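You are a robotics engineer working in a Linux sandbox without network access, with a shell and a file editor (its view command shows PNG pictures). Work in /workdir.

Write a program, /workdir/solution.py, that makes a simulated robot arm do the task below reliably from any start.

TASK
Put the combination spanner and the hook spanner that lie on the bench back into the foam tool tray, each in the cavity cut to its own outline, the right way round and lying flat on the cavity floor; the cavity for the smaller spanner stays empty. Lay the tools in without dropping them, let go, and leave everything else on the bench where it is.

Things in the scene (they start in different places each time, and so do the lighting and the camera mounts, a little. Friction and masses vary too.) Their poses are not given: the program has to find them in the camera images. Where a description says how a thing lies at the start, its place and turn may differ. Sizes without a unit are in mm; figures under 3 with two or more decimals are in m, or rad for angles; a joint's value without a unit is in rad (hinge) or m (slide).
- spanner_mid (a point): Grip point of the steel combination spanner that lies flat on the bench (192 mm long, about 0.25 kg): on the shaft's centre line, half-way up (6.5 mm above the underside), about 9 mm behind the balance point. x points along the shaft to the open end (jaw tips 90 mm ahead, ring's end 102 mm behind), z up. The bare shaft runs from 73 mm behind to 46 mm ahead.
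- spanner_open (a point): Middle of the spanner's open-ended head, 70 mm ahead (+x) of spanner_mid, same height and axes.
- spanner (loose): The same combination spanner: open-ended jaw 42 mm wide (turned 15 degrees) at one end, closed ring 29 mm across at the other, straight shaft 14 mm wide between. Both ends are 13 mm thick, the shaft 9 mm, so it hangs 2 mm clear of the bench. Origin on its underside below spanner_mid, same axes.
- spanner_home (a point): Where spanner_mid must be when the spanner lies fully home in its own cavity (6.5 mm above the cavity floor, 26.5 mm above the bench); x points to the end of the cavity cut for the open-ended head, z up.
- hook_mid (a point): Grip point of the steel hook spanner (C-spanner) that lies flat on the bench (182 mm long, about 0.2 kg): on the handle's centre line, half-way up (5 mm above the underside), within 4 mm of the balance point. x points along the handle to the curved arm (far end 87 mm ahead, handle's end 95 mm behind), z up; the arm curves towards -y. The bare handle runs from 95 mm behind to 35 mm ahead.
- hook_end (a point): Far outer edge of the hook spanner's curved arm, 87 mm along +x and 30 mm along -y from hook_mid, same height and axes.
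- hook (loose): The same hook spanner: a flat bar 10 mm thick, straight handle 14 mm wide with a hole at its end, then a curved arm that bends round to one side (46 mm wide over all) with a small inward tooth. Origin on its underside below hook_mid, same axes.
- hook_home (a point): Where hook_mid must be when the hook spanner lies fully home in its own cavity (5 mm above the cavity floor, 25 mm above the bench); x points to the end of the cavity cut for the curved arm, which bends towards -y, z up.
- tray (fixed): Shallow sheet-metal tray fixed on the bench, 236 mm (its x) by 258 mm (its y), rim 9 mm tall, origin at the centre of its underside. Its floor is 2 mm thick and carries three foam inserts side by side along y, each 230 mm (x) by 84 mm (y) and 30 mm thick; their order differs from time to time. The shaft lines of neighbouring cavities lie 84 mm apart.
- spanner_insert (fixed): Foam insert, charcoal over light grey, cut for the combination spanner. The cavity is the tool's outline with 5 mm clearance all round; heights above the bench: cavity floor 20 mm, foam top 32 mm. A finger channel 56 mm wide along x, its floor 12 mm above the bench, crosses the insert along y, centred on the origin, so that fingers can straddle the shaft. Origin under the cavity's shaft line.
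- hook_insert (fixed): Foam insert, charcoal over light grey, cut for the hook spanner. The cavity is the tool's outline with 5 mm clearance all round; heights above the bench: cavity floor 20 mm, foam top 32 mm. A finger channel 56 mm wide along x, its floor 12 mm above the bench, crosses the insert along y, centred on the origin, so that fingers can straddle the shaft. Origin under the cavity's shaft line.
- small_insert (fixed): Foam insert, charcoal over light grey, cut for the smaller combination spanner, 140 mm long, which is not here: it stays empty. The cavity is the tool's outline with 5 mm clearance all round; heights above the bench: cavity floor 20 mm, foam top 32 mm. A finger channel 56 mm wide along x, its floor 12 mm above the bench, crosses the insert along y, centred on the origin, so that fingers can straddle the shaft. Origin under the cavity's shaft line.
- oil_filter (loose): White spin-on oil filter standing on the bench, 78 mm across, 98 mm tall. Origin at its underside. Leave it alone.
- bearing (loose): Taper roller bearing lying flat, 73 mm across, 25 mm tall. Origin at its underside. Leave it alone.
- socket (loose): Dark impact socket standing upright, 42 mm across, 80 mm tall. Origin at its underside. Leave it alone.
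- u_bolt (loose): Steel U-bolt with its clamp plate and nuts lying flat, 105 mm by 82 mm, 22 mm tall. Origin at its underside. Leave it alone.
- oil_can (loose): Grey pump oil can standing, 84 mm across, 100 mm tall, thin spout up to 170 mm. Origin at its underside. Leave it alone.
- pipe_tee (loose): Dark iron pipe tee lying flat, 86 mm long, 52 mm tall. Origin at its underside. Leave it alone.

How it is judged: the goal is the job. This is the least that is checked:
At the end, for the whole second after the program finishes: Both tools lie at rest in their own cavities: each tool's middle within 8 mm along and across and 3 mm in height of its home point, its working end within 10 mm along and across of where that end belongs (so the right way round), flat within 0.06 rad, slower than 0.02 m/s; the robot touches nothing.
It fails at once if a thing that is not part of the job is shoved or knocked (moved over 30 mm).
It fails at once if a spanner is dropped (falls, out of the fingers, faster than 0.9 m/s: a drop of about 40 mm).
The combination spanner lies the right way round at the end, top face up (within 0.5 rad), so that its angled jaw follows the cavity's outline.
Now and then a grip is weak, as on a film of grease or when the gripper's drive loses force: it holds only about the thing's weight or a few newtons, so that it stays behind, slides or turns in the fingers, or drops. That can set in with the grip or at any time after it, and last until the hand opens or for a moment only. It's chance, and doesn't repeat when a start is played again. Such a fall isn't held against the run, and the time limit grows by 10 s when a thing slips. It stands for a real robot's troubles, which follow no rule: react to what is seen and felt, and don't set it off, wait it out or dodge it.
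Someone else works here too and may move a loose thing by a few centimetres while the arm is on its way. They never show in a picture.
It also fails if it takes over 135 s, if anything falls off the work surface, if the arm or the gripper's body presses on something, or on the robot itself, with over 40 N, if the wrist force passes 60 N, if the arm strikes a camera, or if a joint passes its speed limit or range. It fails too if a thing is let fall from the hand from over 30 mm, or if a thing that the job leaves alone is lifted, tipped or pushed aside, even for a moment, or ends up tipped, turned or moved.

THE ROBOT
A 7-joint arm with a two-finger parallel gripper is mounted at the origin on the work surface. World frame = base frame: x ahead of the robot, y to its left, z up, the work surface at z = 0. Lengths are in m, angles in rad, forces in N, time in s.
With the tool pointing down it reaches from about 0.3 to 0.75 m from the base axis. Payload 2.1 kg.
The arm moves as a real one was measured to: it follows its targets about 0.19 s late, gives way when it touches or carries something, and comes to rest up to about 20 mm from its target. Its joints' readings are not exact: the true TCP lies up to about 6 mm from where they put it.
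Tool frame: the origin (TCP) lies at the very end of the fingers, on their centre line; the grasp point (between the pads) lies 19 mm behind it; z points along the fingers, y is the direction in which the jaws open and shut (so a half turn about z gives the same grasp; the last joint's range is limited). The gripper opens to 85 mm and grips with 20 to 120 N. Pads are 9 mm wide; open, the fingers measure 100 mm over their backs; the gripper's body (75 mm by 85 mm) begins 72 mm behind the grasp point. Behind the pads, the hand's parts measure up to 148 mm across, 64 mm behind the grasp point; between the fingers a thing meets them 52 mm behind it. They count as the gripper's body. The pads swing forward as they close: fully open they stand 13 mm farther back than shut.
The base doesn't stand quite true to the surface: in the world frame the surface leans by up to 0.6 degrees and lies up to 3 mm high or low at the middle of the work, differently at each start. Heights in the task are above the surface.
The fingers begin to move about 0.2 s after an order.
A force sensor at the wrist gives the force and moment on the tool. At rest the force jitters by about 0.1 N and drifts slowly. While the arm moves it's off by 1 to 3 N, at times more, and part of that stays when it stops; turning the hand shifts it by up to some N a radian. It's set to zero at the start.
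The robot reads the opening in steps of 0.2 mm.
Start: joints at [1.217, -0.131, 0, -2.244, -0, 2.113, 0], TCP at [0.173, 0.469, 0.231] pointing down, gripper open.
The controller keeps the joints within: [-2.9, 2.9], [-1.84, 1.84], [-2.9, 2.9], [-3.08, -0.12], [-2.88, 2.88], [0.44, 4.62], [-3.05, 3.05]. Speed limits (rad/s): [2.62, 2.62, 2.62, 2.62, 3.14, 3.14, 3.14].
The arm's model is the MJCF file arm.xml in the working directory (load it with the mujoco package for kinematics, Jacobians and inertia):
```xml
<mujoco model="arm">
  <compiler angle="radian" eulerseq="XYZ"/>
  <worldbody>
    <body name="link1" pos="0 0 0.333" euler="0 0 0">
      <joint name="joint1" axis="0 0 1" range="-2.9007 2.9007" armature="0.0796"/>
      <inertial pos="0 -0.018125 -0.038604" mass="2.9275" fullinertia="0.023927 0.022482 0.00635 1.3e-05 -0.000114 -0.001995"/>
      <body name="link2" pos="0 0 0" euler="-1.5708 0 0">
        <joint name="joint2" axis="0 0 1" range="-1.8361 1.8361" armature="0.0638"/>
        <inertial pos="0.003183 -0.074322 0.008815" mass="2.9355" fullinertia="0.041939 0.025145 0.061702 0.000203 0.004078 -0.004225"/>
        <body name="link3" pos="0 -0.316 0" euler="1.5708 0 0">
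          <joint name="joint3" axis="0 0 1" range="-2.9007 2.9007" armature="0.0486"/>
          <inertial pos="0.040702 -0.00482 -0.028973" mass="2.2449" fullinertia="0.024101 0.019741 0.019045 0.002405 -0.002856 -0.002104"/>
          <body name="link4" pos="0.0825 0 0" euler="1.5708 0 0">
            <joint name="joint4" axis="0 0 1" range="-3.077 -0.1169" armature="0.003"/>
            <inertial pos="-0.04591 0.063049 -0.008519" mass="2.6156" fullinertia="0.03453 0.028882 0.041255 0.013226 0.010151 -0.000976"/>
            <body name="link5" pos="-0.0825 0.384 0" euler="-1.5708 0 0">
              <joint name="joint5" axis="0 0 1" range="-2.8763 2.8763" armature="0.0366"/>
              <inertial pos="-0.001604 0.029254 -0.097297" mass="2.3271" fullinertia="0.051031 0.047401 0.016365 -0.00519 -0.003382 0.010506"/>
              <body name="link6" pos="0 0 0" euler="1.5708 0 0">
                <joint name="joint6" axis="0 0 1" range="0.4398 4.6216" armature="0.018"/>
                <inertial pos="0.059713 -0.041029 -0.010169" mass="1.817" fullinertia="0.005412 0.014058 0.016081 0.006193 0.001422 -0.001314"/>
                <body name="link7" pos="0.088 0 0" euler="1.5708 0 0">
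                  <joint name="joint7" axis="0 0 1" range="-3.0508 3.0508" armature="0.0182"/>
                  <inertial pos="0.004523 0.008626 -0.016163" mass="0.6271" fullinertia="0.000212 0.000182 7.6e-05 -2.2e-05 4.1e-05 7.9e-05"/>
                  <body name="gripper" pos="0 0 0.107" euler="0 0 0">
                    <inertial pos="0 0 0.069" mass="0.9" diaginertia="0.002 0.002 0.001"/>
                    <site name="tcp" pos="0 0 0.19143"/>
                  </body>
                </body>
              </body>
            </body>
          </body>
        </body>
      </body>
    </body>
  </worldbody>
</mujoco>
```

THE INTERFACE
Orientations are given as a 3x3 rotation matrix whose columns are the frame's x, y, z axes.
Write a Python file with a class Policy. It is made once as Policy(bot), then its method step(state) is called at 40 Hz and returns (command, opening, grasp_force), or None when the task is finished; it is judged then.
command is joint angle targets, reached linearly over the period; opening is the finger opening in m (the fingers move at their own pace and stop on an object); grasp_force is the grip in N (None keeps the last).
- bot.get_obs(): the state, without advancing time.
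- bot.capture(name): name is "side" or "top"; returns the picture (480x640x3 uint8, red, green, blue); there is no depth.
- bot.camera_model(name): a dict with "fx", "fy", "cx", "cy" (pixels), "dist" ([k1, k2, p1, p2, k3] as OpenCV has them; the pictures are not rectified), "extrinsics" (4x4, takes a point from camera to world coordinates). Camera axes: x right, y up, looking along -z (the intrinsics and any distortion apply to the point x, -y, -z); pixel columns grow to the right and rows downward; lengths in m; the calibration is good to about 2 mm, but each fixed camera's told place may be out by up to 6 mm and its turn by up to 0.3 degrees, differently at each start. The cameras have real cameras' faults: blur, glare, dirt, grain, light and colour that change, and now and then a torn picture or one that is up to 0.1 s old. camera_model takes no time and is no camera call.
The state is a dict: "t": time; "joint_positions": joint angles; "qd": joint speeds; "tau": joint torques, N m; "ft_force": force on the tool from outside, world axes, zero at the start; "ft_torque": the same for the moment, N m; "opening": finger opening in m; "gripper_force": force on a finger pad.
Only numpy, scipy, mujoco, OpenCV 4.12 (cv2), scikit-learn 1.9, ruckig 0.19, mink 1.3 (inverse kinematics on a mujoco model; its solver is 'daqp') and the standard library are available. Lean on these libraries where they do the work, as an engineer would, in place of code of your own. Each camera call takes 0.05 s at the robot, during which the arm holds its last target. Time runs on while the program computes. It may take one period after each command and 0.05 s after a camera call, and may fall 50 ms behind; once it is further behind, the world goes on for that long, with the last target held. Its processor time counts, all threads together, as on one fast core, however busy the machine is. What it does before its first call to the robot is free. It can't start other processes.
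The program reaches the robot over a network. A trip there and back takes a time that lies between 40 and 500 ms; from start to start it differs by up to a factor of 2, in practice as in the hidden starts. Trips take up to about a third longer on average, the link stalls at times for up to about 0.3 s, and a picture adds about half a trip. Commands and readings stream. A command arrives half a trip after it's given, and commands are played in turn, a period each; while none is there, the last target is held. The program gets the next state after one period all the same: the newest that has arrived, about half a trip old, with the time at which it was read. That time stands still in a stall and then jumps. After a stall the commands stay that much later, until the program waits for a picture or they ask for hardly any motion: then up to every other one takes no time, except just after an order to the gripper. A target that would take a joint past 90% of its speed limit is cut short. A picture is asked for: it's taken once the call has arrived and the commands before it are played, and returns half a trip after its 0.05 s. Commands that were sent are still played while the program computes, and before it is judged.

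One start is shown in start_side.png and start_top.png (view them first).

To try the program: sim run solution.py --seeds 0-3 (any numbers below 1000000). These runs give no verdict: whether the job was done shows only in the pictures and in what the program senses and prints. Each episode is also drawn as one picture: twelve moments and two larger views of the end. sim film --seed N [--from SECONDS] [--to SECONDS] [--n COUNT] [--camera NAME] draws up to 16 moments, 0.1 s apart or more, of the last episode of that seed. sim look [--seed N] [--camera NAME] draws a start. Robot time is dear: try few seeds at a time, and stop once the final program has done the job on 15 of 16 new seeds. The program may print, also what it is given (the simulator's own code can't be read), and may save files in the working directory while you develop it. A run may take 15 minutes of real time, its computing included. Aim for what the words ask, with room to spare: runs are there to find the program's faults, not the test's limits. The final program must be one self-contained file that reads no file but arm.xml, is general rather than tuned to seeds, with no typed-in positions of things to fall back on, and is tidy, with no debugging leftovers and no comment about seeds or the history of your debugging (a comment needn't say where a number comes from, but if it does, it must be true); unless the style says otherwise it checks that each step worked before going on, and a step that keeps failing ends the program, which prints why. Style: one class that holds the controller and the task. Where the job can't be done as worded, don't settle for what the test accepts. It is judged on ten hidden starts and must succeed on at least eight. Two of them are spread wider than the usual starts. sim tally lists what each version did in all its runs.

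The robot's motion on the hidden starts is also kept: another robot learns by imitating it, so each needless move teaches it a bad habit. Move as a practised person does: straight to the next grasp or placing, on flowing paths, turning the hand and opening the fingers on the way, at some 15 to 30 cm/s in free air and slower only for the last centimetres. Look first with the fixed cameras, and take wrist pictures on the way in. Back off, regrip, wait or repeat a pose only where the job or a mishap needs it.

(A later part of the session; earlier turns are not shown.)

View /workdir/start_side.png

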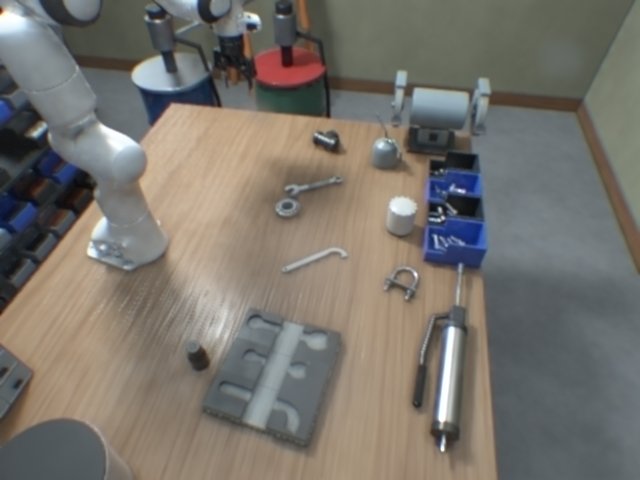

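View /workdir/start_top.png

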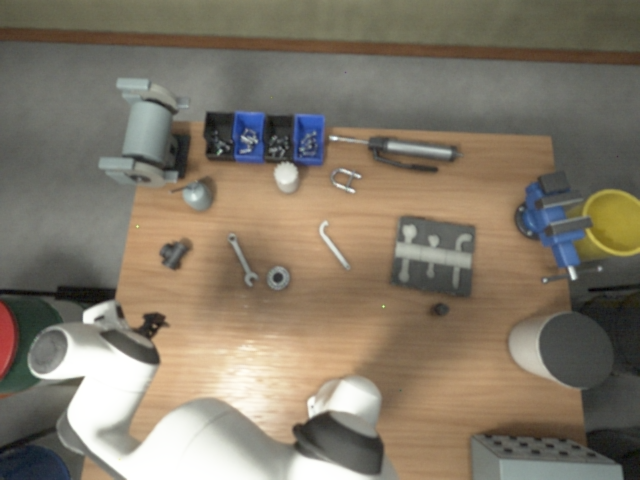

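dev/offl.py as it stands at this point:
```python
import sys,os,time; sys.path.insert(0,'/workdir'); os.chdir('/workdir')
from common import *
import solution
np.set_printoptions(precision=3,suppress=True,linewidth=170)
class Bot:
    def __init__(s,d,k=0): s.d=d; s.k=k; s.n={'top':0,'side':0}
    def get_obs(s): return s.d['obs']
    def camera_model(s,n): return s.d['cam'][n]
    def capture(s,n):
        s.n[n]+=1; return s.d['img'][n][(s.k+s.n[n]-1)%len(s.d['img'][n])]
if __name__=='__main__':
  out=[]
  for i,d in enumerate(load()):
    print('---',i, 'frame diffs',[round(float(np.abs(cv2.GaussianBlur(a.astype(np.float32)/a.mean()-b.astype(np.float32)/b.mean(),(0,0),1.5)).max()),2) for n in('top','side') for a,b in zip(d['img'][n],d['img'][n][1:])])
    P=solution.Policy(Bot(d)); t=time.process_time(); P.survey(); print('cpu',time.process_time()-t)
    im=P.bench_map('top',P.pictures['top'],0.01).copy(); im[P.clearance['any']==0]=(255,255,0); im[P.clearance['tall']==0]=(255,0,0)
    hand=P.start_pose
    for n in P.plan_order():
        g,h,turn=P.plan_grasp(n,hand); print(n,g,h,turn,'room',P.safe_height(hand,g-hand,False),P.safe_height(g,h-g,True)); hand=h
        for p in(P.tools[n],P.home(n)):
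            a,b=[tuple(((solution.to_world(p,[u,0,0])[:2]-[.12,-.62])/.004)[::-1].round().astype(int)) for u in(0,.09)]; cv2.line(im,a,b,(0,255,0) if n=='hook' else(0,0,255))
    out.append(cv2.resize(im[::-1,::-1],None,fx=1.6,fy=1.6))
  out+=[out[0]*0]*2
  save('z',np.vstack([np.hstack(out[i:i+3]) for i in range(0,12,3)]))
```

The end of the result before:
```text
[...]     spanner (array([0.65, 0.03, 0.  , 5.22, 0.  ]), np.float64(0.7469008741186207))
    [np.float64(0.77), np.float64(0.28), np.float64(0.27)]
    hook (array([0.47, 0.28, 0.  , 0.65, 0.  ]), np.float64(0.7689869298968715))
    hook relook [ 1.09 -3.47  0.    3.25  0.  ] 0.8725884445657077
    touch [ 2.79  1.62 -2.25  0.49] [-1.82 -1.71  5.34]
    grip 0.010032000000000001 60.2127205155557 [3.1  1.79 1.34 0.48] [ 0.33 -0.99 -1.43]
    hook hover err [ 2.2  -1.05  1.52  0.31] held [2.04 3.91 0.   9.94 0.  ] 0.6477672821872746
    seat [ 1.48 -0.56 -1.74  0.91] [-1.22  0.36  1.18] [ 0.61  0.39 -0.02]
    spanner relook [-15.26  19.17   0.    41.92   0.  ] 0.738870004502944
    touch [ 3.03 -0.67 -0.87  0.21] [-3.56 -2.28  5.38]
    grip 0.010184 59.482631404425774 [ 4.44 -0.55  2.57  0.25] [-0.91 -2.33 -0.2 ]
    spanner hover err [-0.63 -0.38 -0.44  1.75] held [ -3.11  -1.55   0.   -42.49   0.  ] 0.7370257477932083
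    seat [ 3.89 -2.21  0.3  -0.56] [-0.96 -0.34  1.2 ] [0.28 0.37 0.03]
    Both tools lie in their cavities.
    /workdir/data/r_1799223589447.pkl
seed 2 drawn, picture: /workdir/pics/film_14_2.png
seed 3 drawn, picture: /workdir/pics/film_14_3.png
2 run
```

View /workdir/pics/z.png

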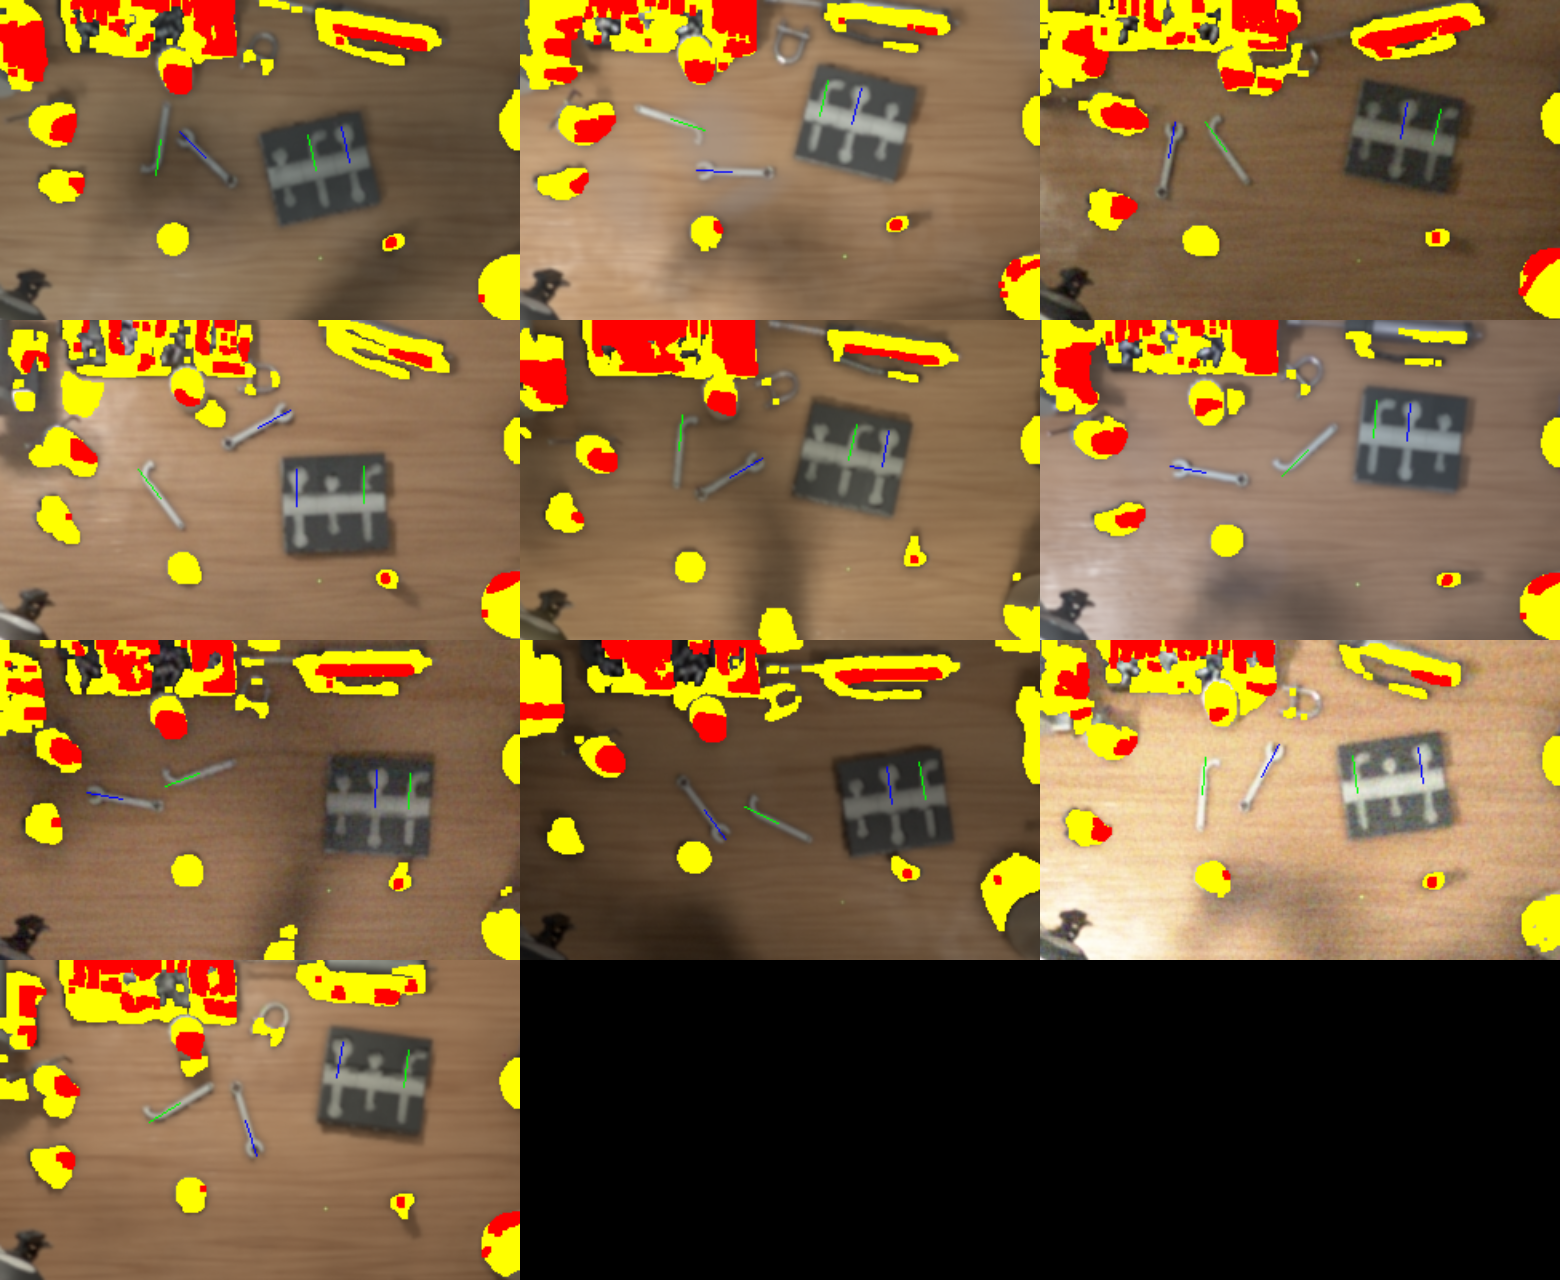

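```bash
cd /workdir/dev; cat > show.py <<'E'
from offl import *
def policy(r):
    P=solution.Policy(Bot({'obs':r['pics'][0][2],'cam':r['cam2']})); P.tray=r['tray']; P.order=r['order']; return P
def outline(P,shape,pose,n='side',z=.011):
    cs,_=cv2.findContours((P.outlines[shape]<0).astype(np.uint8),cv2.RETR_EXTERNAL,cv2.CHAIN_APPROX_NONE)
    c=(cs[0][:,0]-170)/1e3; return P.project(n,solution.to_world(pose,np.c_[c,np.full(len(c),z)]))
def tiles(r,K=3):
    P=policy(r); out=[]
    for i,(n,im,st) in enumerate(r['pics']):
        if i<2 or n!='side': continue
        P.state=st; P.pictures[n]=im.astype(np.float32); hp=P.hand_pose(st['joint_positions'])
        fits=[f for f in r['fits'] if f[0]==i]
        c=P.project(n,np.r_[hp[:2],.03]).astype(int)-(65,55); c=np.clip(c,0,(510,380))
        v=im[c[1]:c[1]+100,c[0]:c[0]+130]; v=cv2.resize(np.clip(v*(120/v.mean()),0,255).astype(np.uint8),None,fx=K,fy=K,interpolation=cv2.INTER_CUBIC); w=v.copy()
        h=cv2.resize(P.hidden_by_arm(n)[c[1]:c[1]+100,c[0]:c[0]+130].astype(np.uint8),None,fx=K,fy=K,interpolation=0)
        cv2.drawContours(w,cv2.findContours(h,cv2.RETR_LIST,1)[0],-1,(255,0,0))
        for f in fits: cv2.polylines(w,[(((outline(P,f[1],f[3][0])-c+.5)*K-.5)*8).astype(np.int32)],True,(0,255,0) if f[3][1]>.4 else (255,255,0),1,cv2.LINE_AA,3)
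        cv2.putText(w,'%.1f '%st['t']+' '.join('%.2f'%f[3][1] for f in fits),(3,12),0,.45,(255,255,0))
        out.append(np.vstack([v,w]))
    return out
def track(r,name):
    log=r['log']; t=np.array([l[0]['t'] for l in log]); q=np.array([l[0]['joint_positions'] for l in log]); qr=np.array([l[1] for l in log])
    P=np.array([fk(a)[0] for a in q]); Pr=np.array([fk(a)[0] for a in qr])
    dl=min(range(4,34),key=lambda k:np.median(np.abs(P[k:]-Pr[:-k]).sum(1))+np.abs(P[k:]-Pr[:-k]).mean()); Pd=np.vstack([Pr[:1].repeat(dl,0),Pr[:-dl]]); qd=np.vstack([qr[:1].repeat(dl,0),qr[:-dl]])
    sp=np.linalg.norm(np.diff(P,axis=0,prepend=P[:1]),axis=1)/np.maximum(np.diff(t,prepend=0),.025)
    tilt=np.array([fk(a)[1][:2,2] for a in q])
    plot(name,[('z, speed',t,np.c_[P[:,2],sp]),('perr mm delay %d'%dl,t,np.clip(1e3*(P-Pd),-10,10)),('qerr',t,np.clip(q-qd,-.03,.03)),('tilt',t,tilt),('F',t,[l[0]['ft_force'] for l in log]),('T',t,[l[0]['ft_torque'] for l in log]),('open',t,[[l[0]['opening'],l[3],l[0]['gripper_force']/1e3] for l in log])])
if __name__=='__main__':
    T=[]
    for k,f in enumerate(sys.argv[1:]):
        r=pickle.load(open(glob.glob('/workdir/data/r_*%s.pkl'%f)[0],'rb')); T+=tiles(r); track(r,'tr%d'%k)
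    T+=[T[0]*0]*(-len(T)%4); save('z',np.vstack([np.hstack(T[i:i+4]) for i in range(0,len(T),4)]))
E
python show.py 600496 589447
```

View /workdir/pics/z.png

View /workdir/pics/tr0.png

View /workdir/pics/tr1.png

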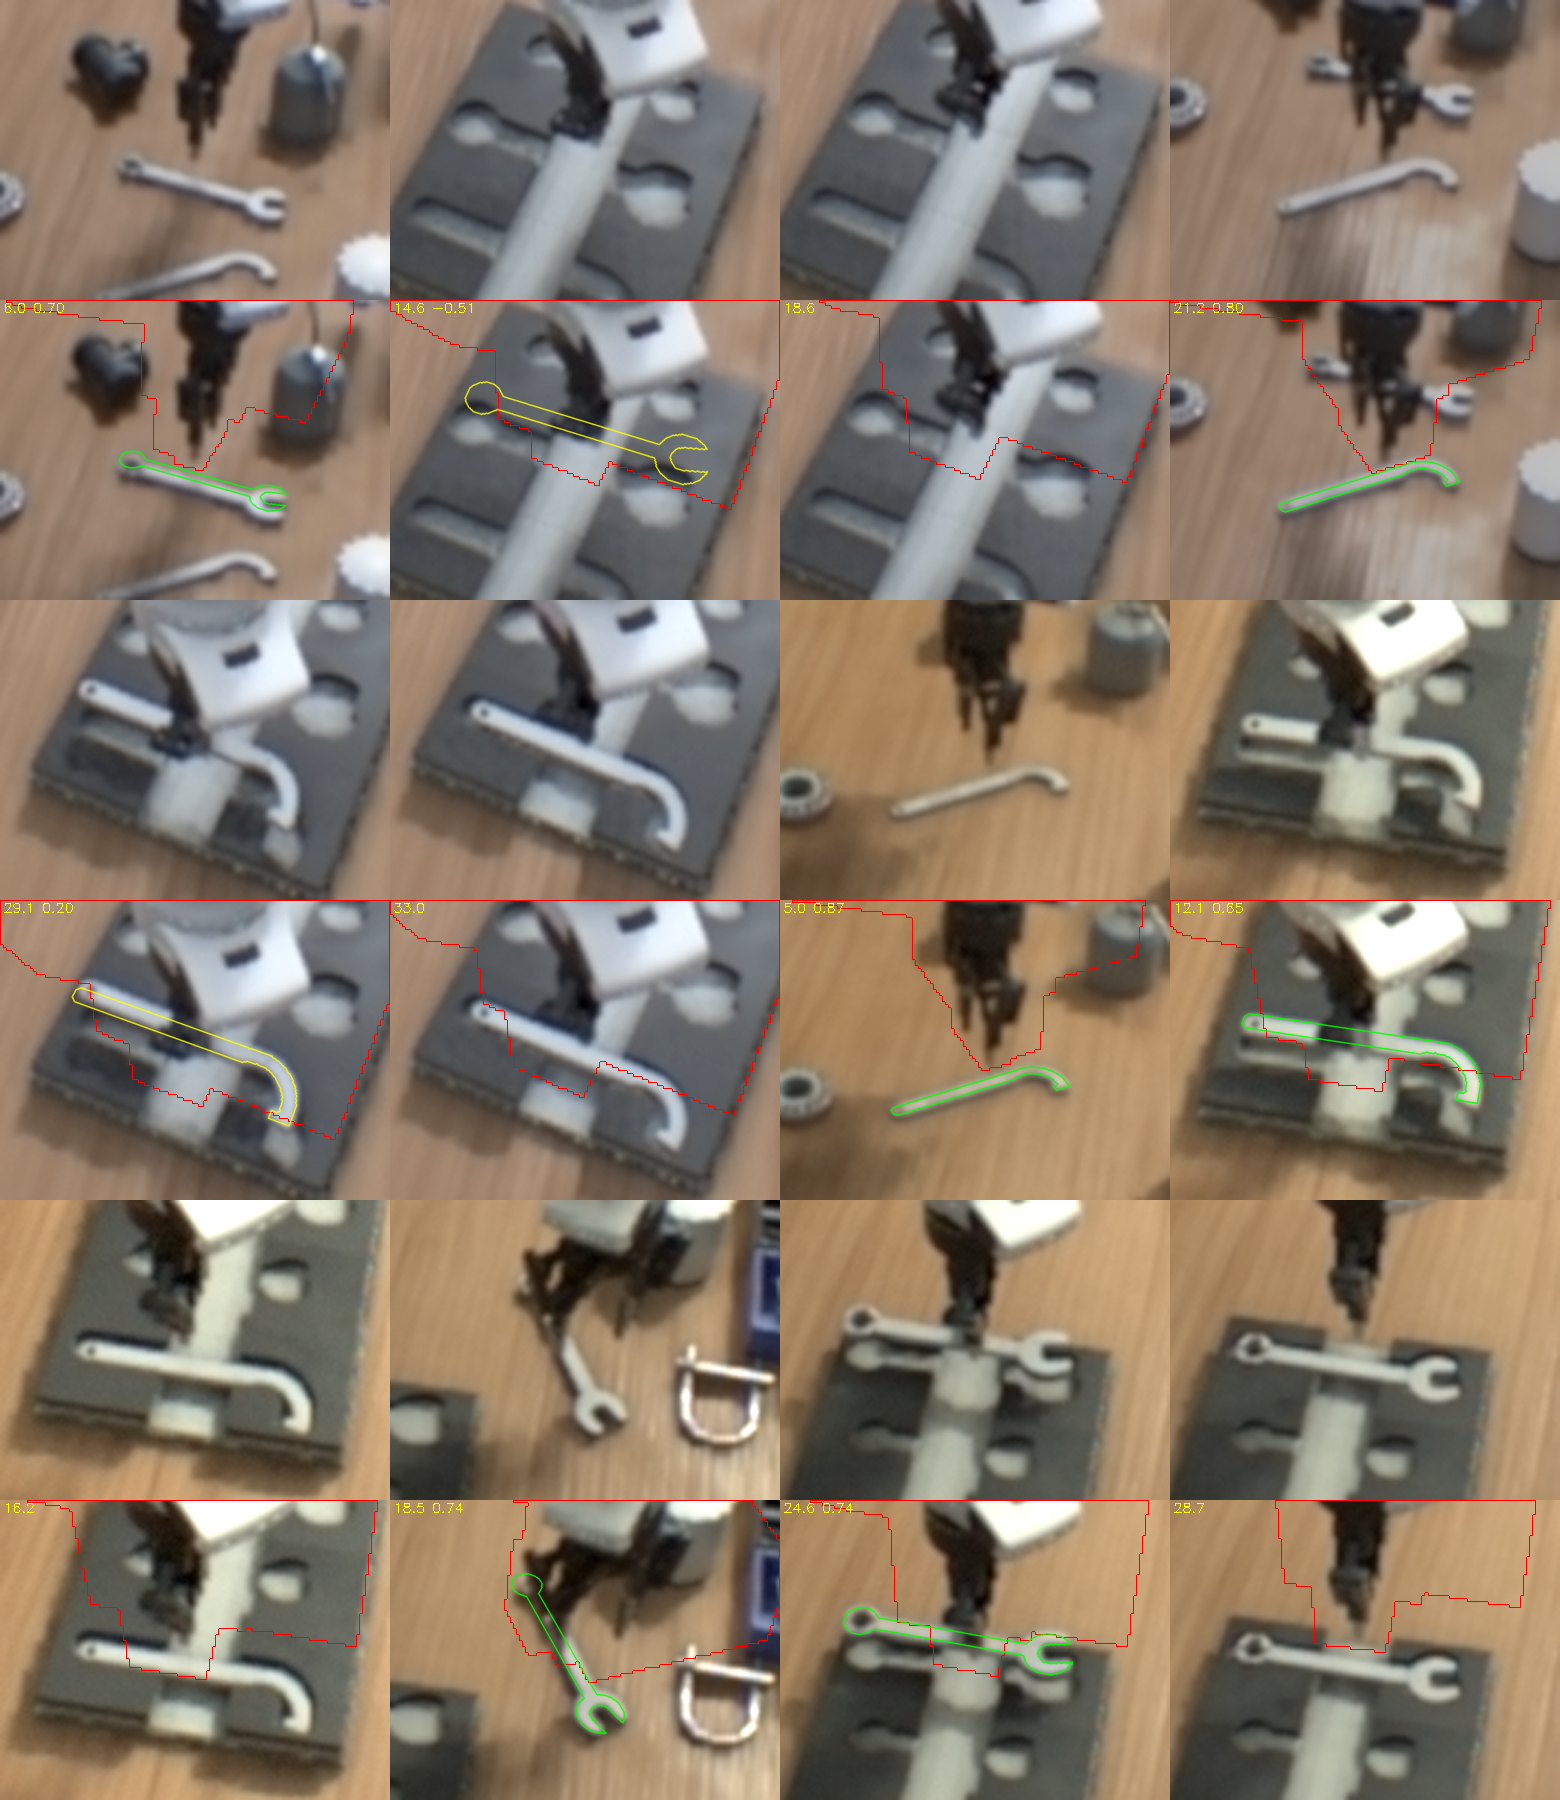

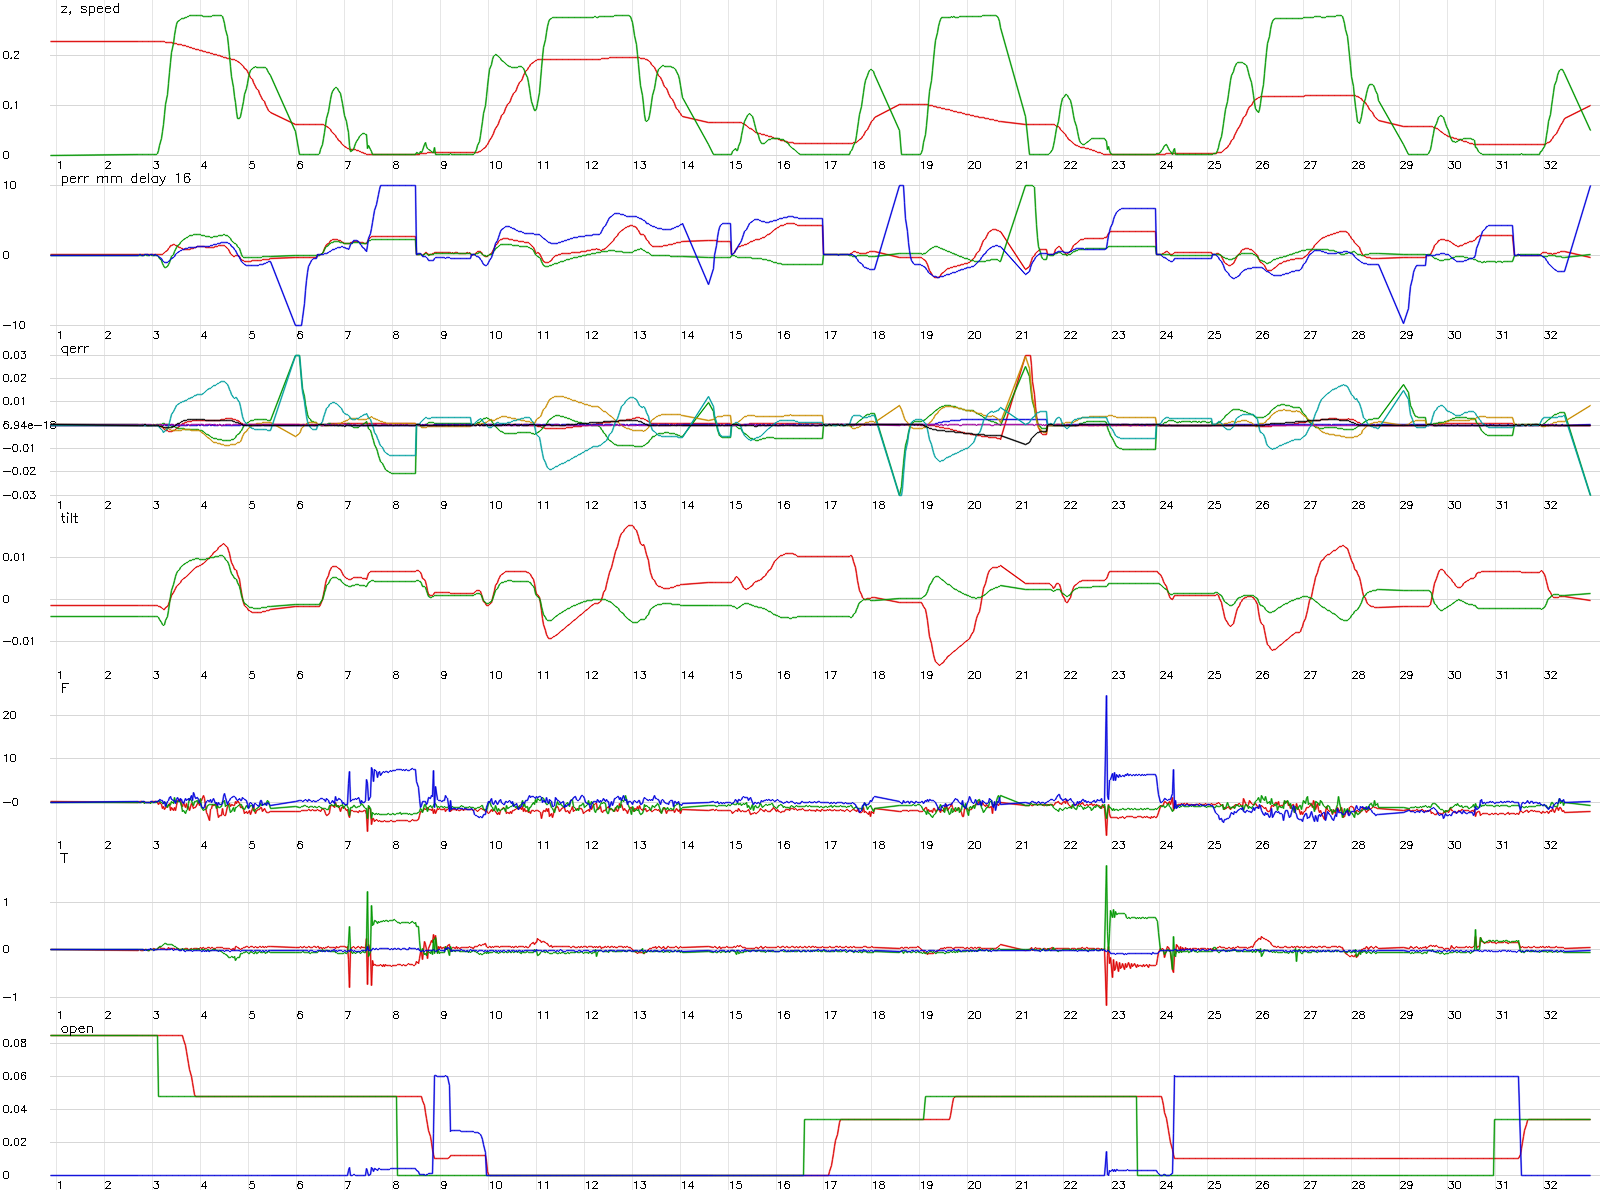

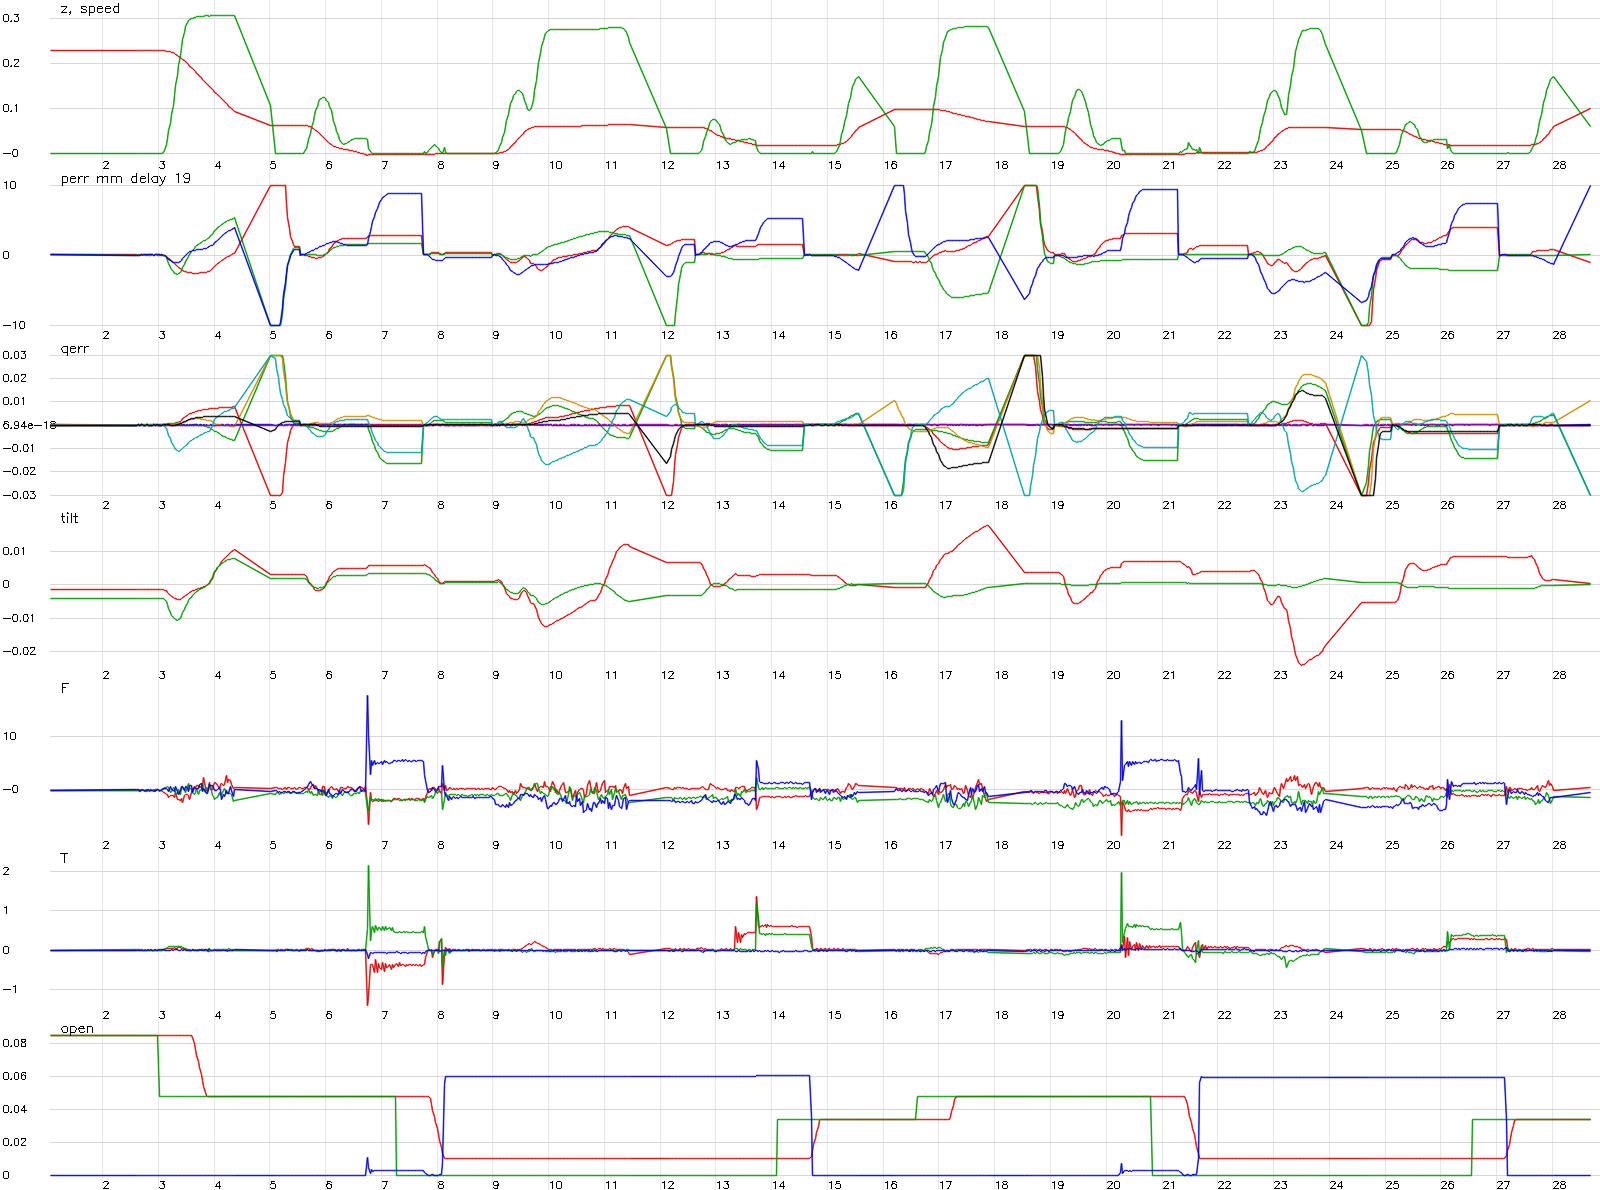

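```bash
cd /workdir/dev; cat > fr.py <<'E'
from offl import *
S=solution
rows=[[] for _ in range(7)]
def terms(q,qd):
    DD.qpos[:]=q; DD.qvel[:]=qd; mujoco.mj_forward(M,DD); J=np.zeros((6,7)); mujoco.mj_jacBody(M,DD,J[:3],J[3:],7); Jt=np.zeros((3,7)); mujoco.mj_jacSite(M,DD,Jt,None,0)
    Mm=np.zeros((7,7))
    for j in range(7): mujoco.mj_mulM(M,DD,Mm[j],np.eye(7)[j])
    R=DD.site_xmat[0].reshape(3,3)
    return J,Jt,DD.qfrc_bias.copy(),Mm,R.copy()
for f in sorted(glob.glob('data/r_*.pkl'))+sorted(glob.glob('data/id_*.pkl')):
    r=pickle.load(open(f,'rb'))
    log=r['log'] if isinstance(r,dict) else [(l[0],l[1],l[1],0,0) for l in r[0]]
    t=np.array([l[0]['t'] for l in log]); q=np.array([l[0]['joint_positions'] for l in log]); qc=np.array([l[2] for l in log])
    tau=np.array([l[0]['tau'] for l in log]); qd=np.array([l[0]['qd'] for l in log]); T=[terms(a,b) for a,b in zip(q,qd)]
    res=tau-np.array([x[2] for x in T]); gf=np.array([l[0]['gripper_force'] for l in log]); Fz=np.array([l[0]['ft_force'][2] for l in log])
    idx=[i for i in range(30,len(t)) if np.abs(qc[i-20:i+1]-qc[i]).max()<1e-6 and np.abs(q[i]-q[i-4]).max()<2e-4]
    tb=np.median([res[i]-(S.JOINT_STIFFNESS+T[i][0].T@S.WRIST_STIFFNESS@T[i][0])@(qc[i]-q[i]) for i in idx],0); print(tb,len(idx))
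    qdd=np.gradient(cv2.GaussianBlur(qd,(1,7),1.2),axis=0)*40
    for i in range(5,len(t)-5):
        if abs(t[i+4]-t[i-4]-.2)>.01 or np.abs(qdd[i]).max()>.8: continue
        z=fk(q[i])[0][2]
        if z<.03 or gf[i]>1: continue
        fr=res[i]-tb-T[i][3]@qdd[i]; J,Jt,_,_,R=T[i]
        for j in range(7):
            if np.abs(qd[i-2:i+3,j]).min()>.012: rows[j].append((fr[j],np.sign(qd[i,j]),qd[i,j],Jt[2,j],np.cross(R[:,0],[0,0,1])@J[3:,j],T[i][2][j]))
for j in range(7):
    a=np.array(rows[j])
    if len(a)<10: continue
    for cols in([1],[1,2],[1,2,3],[1,2,3,4],[1,2,5]):
        A=np.c_[np.ones(len(a)),a[:,cols]]; s=np.linalg.lstsq(A,a[:,0],rcond=1e-4)[0]; print(j,len(a),cols,s,round((A@s-a[:,0]).std(),3))
E
python fr.py
cat > carve.py <<'E'
from show import *
G=np.stack(np.meshgrid(np.arange(-.12,.16,.004),np.arange(-.12,.12,.004),np.arange(-.3,.02,.004),indexing='ij'),-1); votes=0;N=0
def add(cam,bg,im,st):
    global votes,N
    a=np.log(cv2.GaussianBlur(im.astype(np.float32),(0,0),.7)+8)-np.log(cv2.GaussianBlur(bg.astype(np.float32),(0,0),.7)+8); a-=np.median(a,(0,1))
    fg=((np.abs(a.mean(2))>.3)|(np.abs(a[...,2]-a[...,0])>.13)).astype(np.uint8); fg=cv2.morphologyEx(fg,cv2.MORPH_CLOSE,np.ones((5,5)))
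    p,R=fk(st['joint_positions']); px=proj(cam,G@R.T+p).round().astype(int); votes=votes+fg[px[...,1].clip(0,479),px[...,0].clip(0,639)].astype(int); N+=1
for f in sorted(glob.glob('data/r_*.pkl')):
    r=pickle.load(open(f,'rb'))
    for n,im,st in r['pics'][2:]:
        if n=='side': add(r['cam2'][n],r['pics'][1][1],im,st)
D=load()
for f,k in zip(sorted(glob.glob('data/id_*.pkl')),(2,5)):
    log,pics,cam=pickle.load(open(f,'rb'))
    for st,p in pics:
        for n in p: add(cam[n],D[k]['img'][n][0],p[n],st)
v=votes/N; out=[]
for ax in(1,0):
    o=cv2.resize(np.clip((v.max(ax).T-.6)/.4,0,1)*255,None,fx=10,fy=10,interpolation=0); o[::50,::3]=128;o[::3,::50]=128;o[:,300]=200;o[750]=200; out.append(o)
save('z',np.hstack(out)); print(N)
E
python carve.py
```

View /workdir/pics/z.png

```text
[ 0.106  0.082  0.127 -0.36  -0.047 -0.078 -0.017] 24
[-0.126  0.12  -0.06  -0.248 -0.039 -0.061 -0.018] 25
[-0.129  0.081 -0.091 -0.042 -0.052 -0.015 -0.018] 222
[-0.183  0.098 -0.144 -0.001 -0.042  0.044 -0.019] 92
0 634 [1] [-0.579  0.765] 0.199
0 634 [1, 2] [-0.624  0.959 -0.737] 0.087
0 634 [1, 2, 3] [-0.624  0.959 -0.737  0.   ] 0.087
0 634 [1, 2, 3, 4] [-0.624  0.959 -0.737  0.     0.   ] 0.087
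0 634 [1, 2, 5] [-0.624  0.959 -0.736 -0.011] 0.087
1 765 [1] [-1.892  1.18 ] 0.179
1 765 [1, 2] [-1.894  1.219 -0.224] 0.176
1 765 [1, 2, 3] [-0.643  1.227 -0.237  2.216] 0.148
1 765 [1, 2, 3, 4] [-1.     1.23  -0.264  1.919 -0.203] 0.147
1 765 [1, 2, 5] [-1.259  1.226 -0.259  0.018] 0.159
2 75 [1] [0.371 0.432] 0.175
2 75 [1, 2] [ 0.39   0.105 15.327] 0.158
2 75 [1, 2, 3] [  0.369   0.124  13.655 -23.256] 0.156
2 75 [1, 2, 3, 4] [  0.507   0.484   2.337 -41.101  -2.885] 0.056
2 75 [1, 2, 5] [ 0.473  0.251 11.68  -0.741] 0.136
3 693 [1] [0.91  0.866] 0.236
3 693 [1, 2] [0.912 0.851 0.078] 0.236
3 693 [1, 2, 3] [-1.962  0.848 -0.032  6.877] 0.167
3 693 [1, 2, 3, 4] [-1.953  0.848 -0.032  6.868 -0.006] 0.167
3 693 [1, 2, 5] [-2.051  0.851  0.026  0.141] 0.173
5 601 [1] [-0.13   0.742] 0.061
5 601 [1, 2] [-0.132  0.703  0.249] 0.053
5 601 [1, 2, 3] [-0.949  0.739  0.194  9.242] 0.047
5 601 [1, 2, 3, 4] [-0.81   0.741  0.225  9.316 -0.163] 0.042
5 601 [1, 2, 5] [-1.206  0.719  0.22   0.449] 0.05
6 504 [1] [0.012 0.527] 0.04
6 504 [1, 2] [ 0.015  0.534 -0.012] 0.039
6 504 [1, 2, 3] [ 0.015  0.534 -0.012 -0.   ] 0.039
6 504 [1, 2, 3, 4] [ 0.01   0.532 -0.009 -0.     2.098] 0.037
6 504 [1, 2, 5] [  0.027   0.526  -0.002 -19.208] 0.037
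24
```

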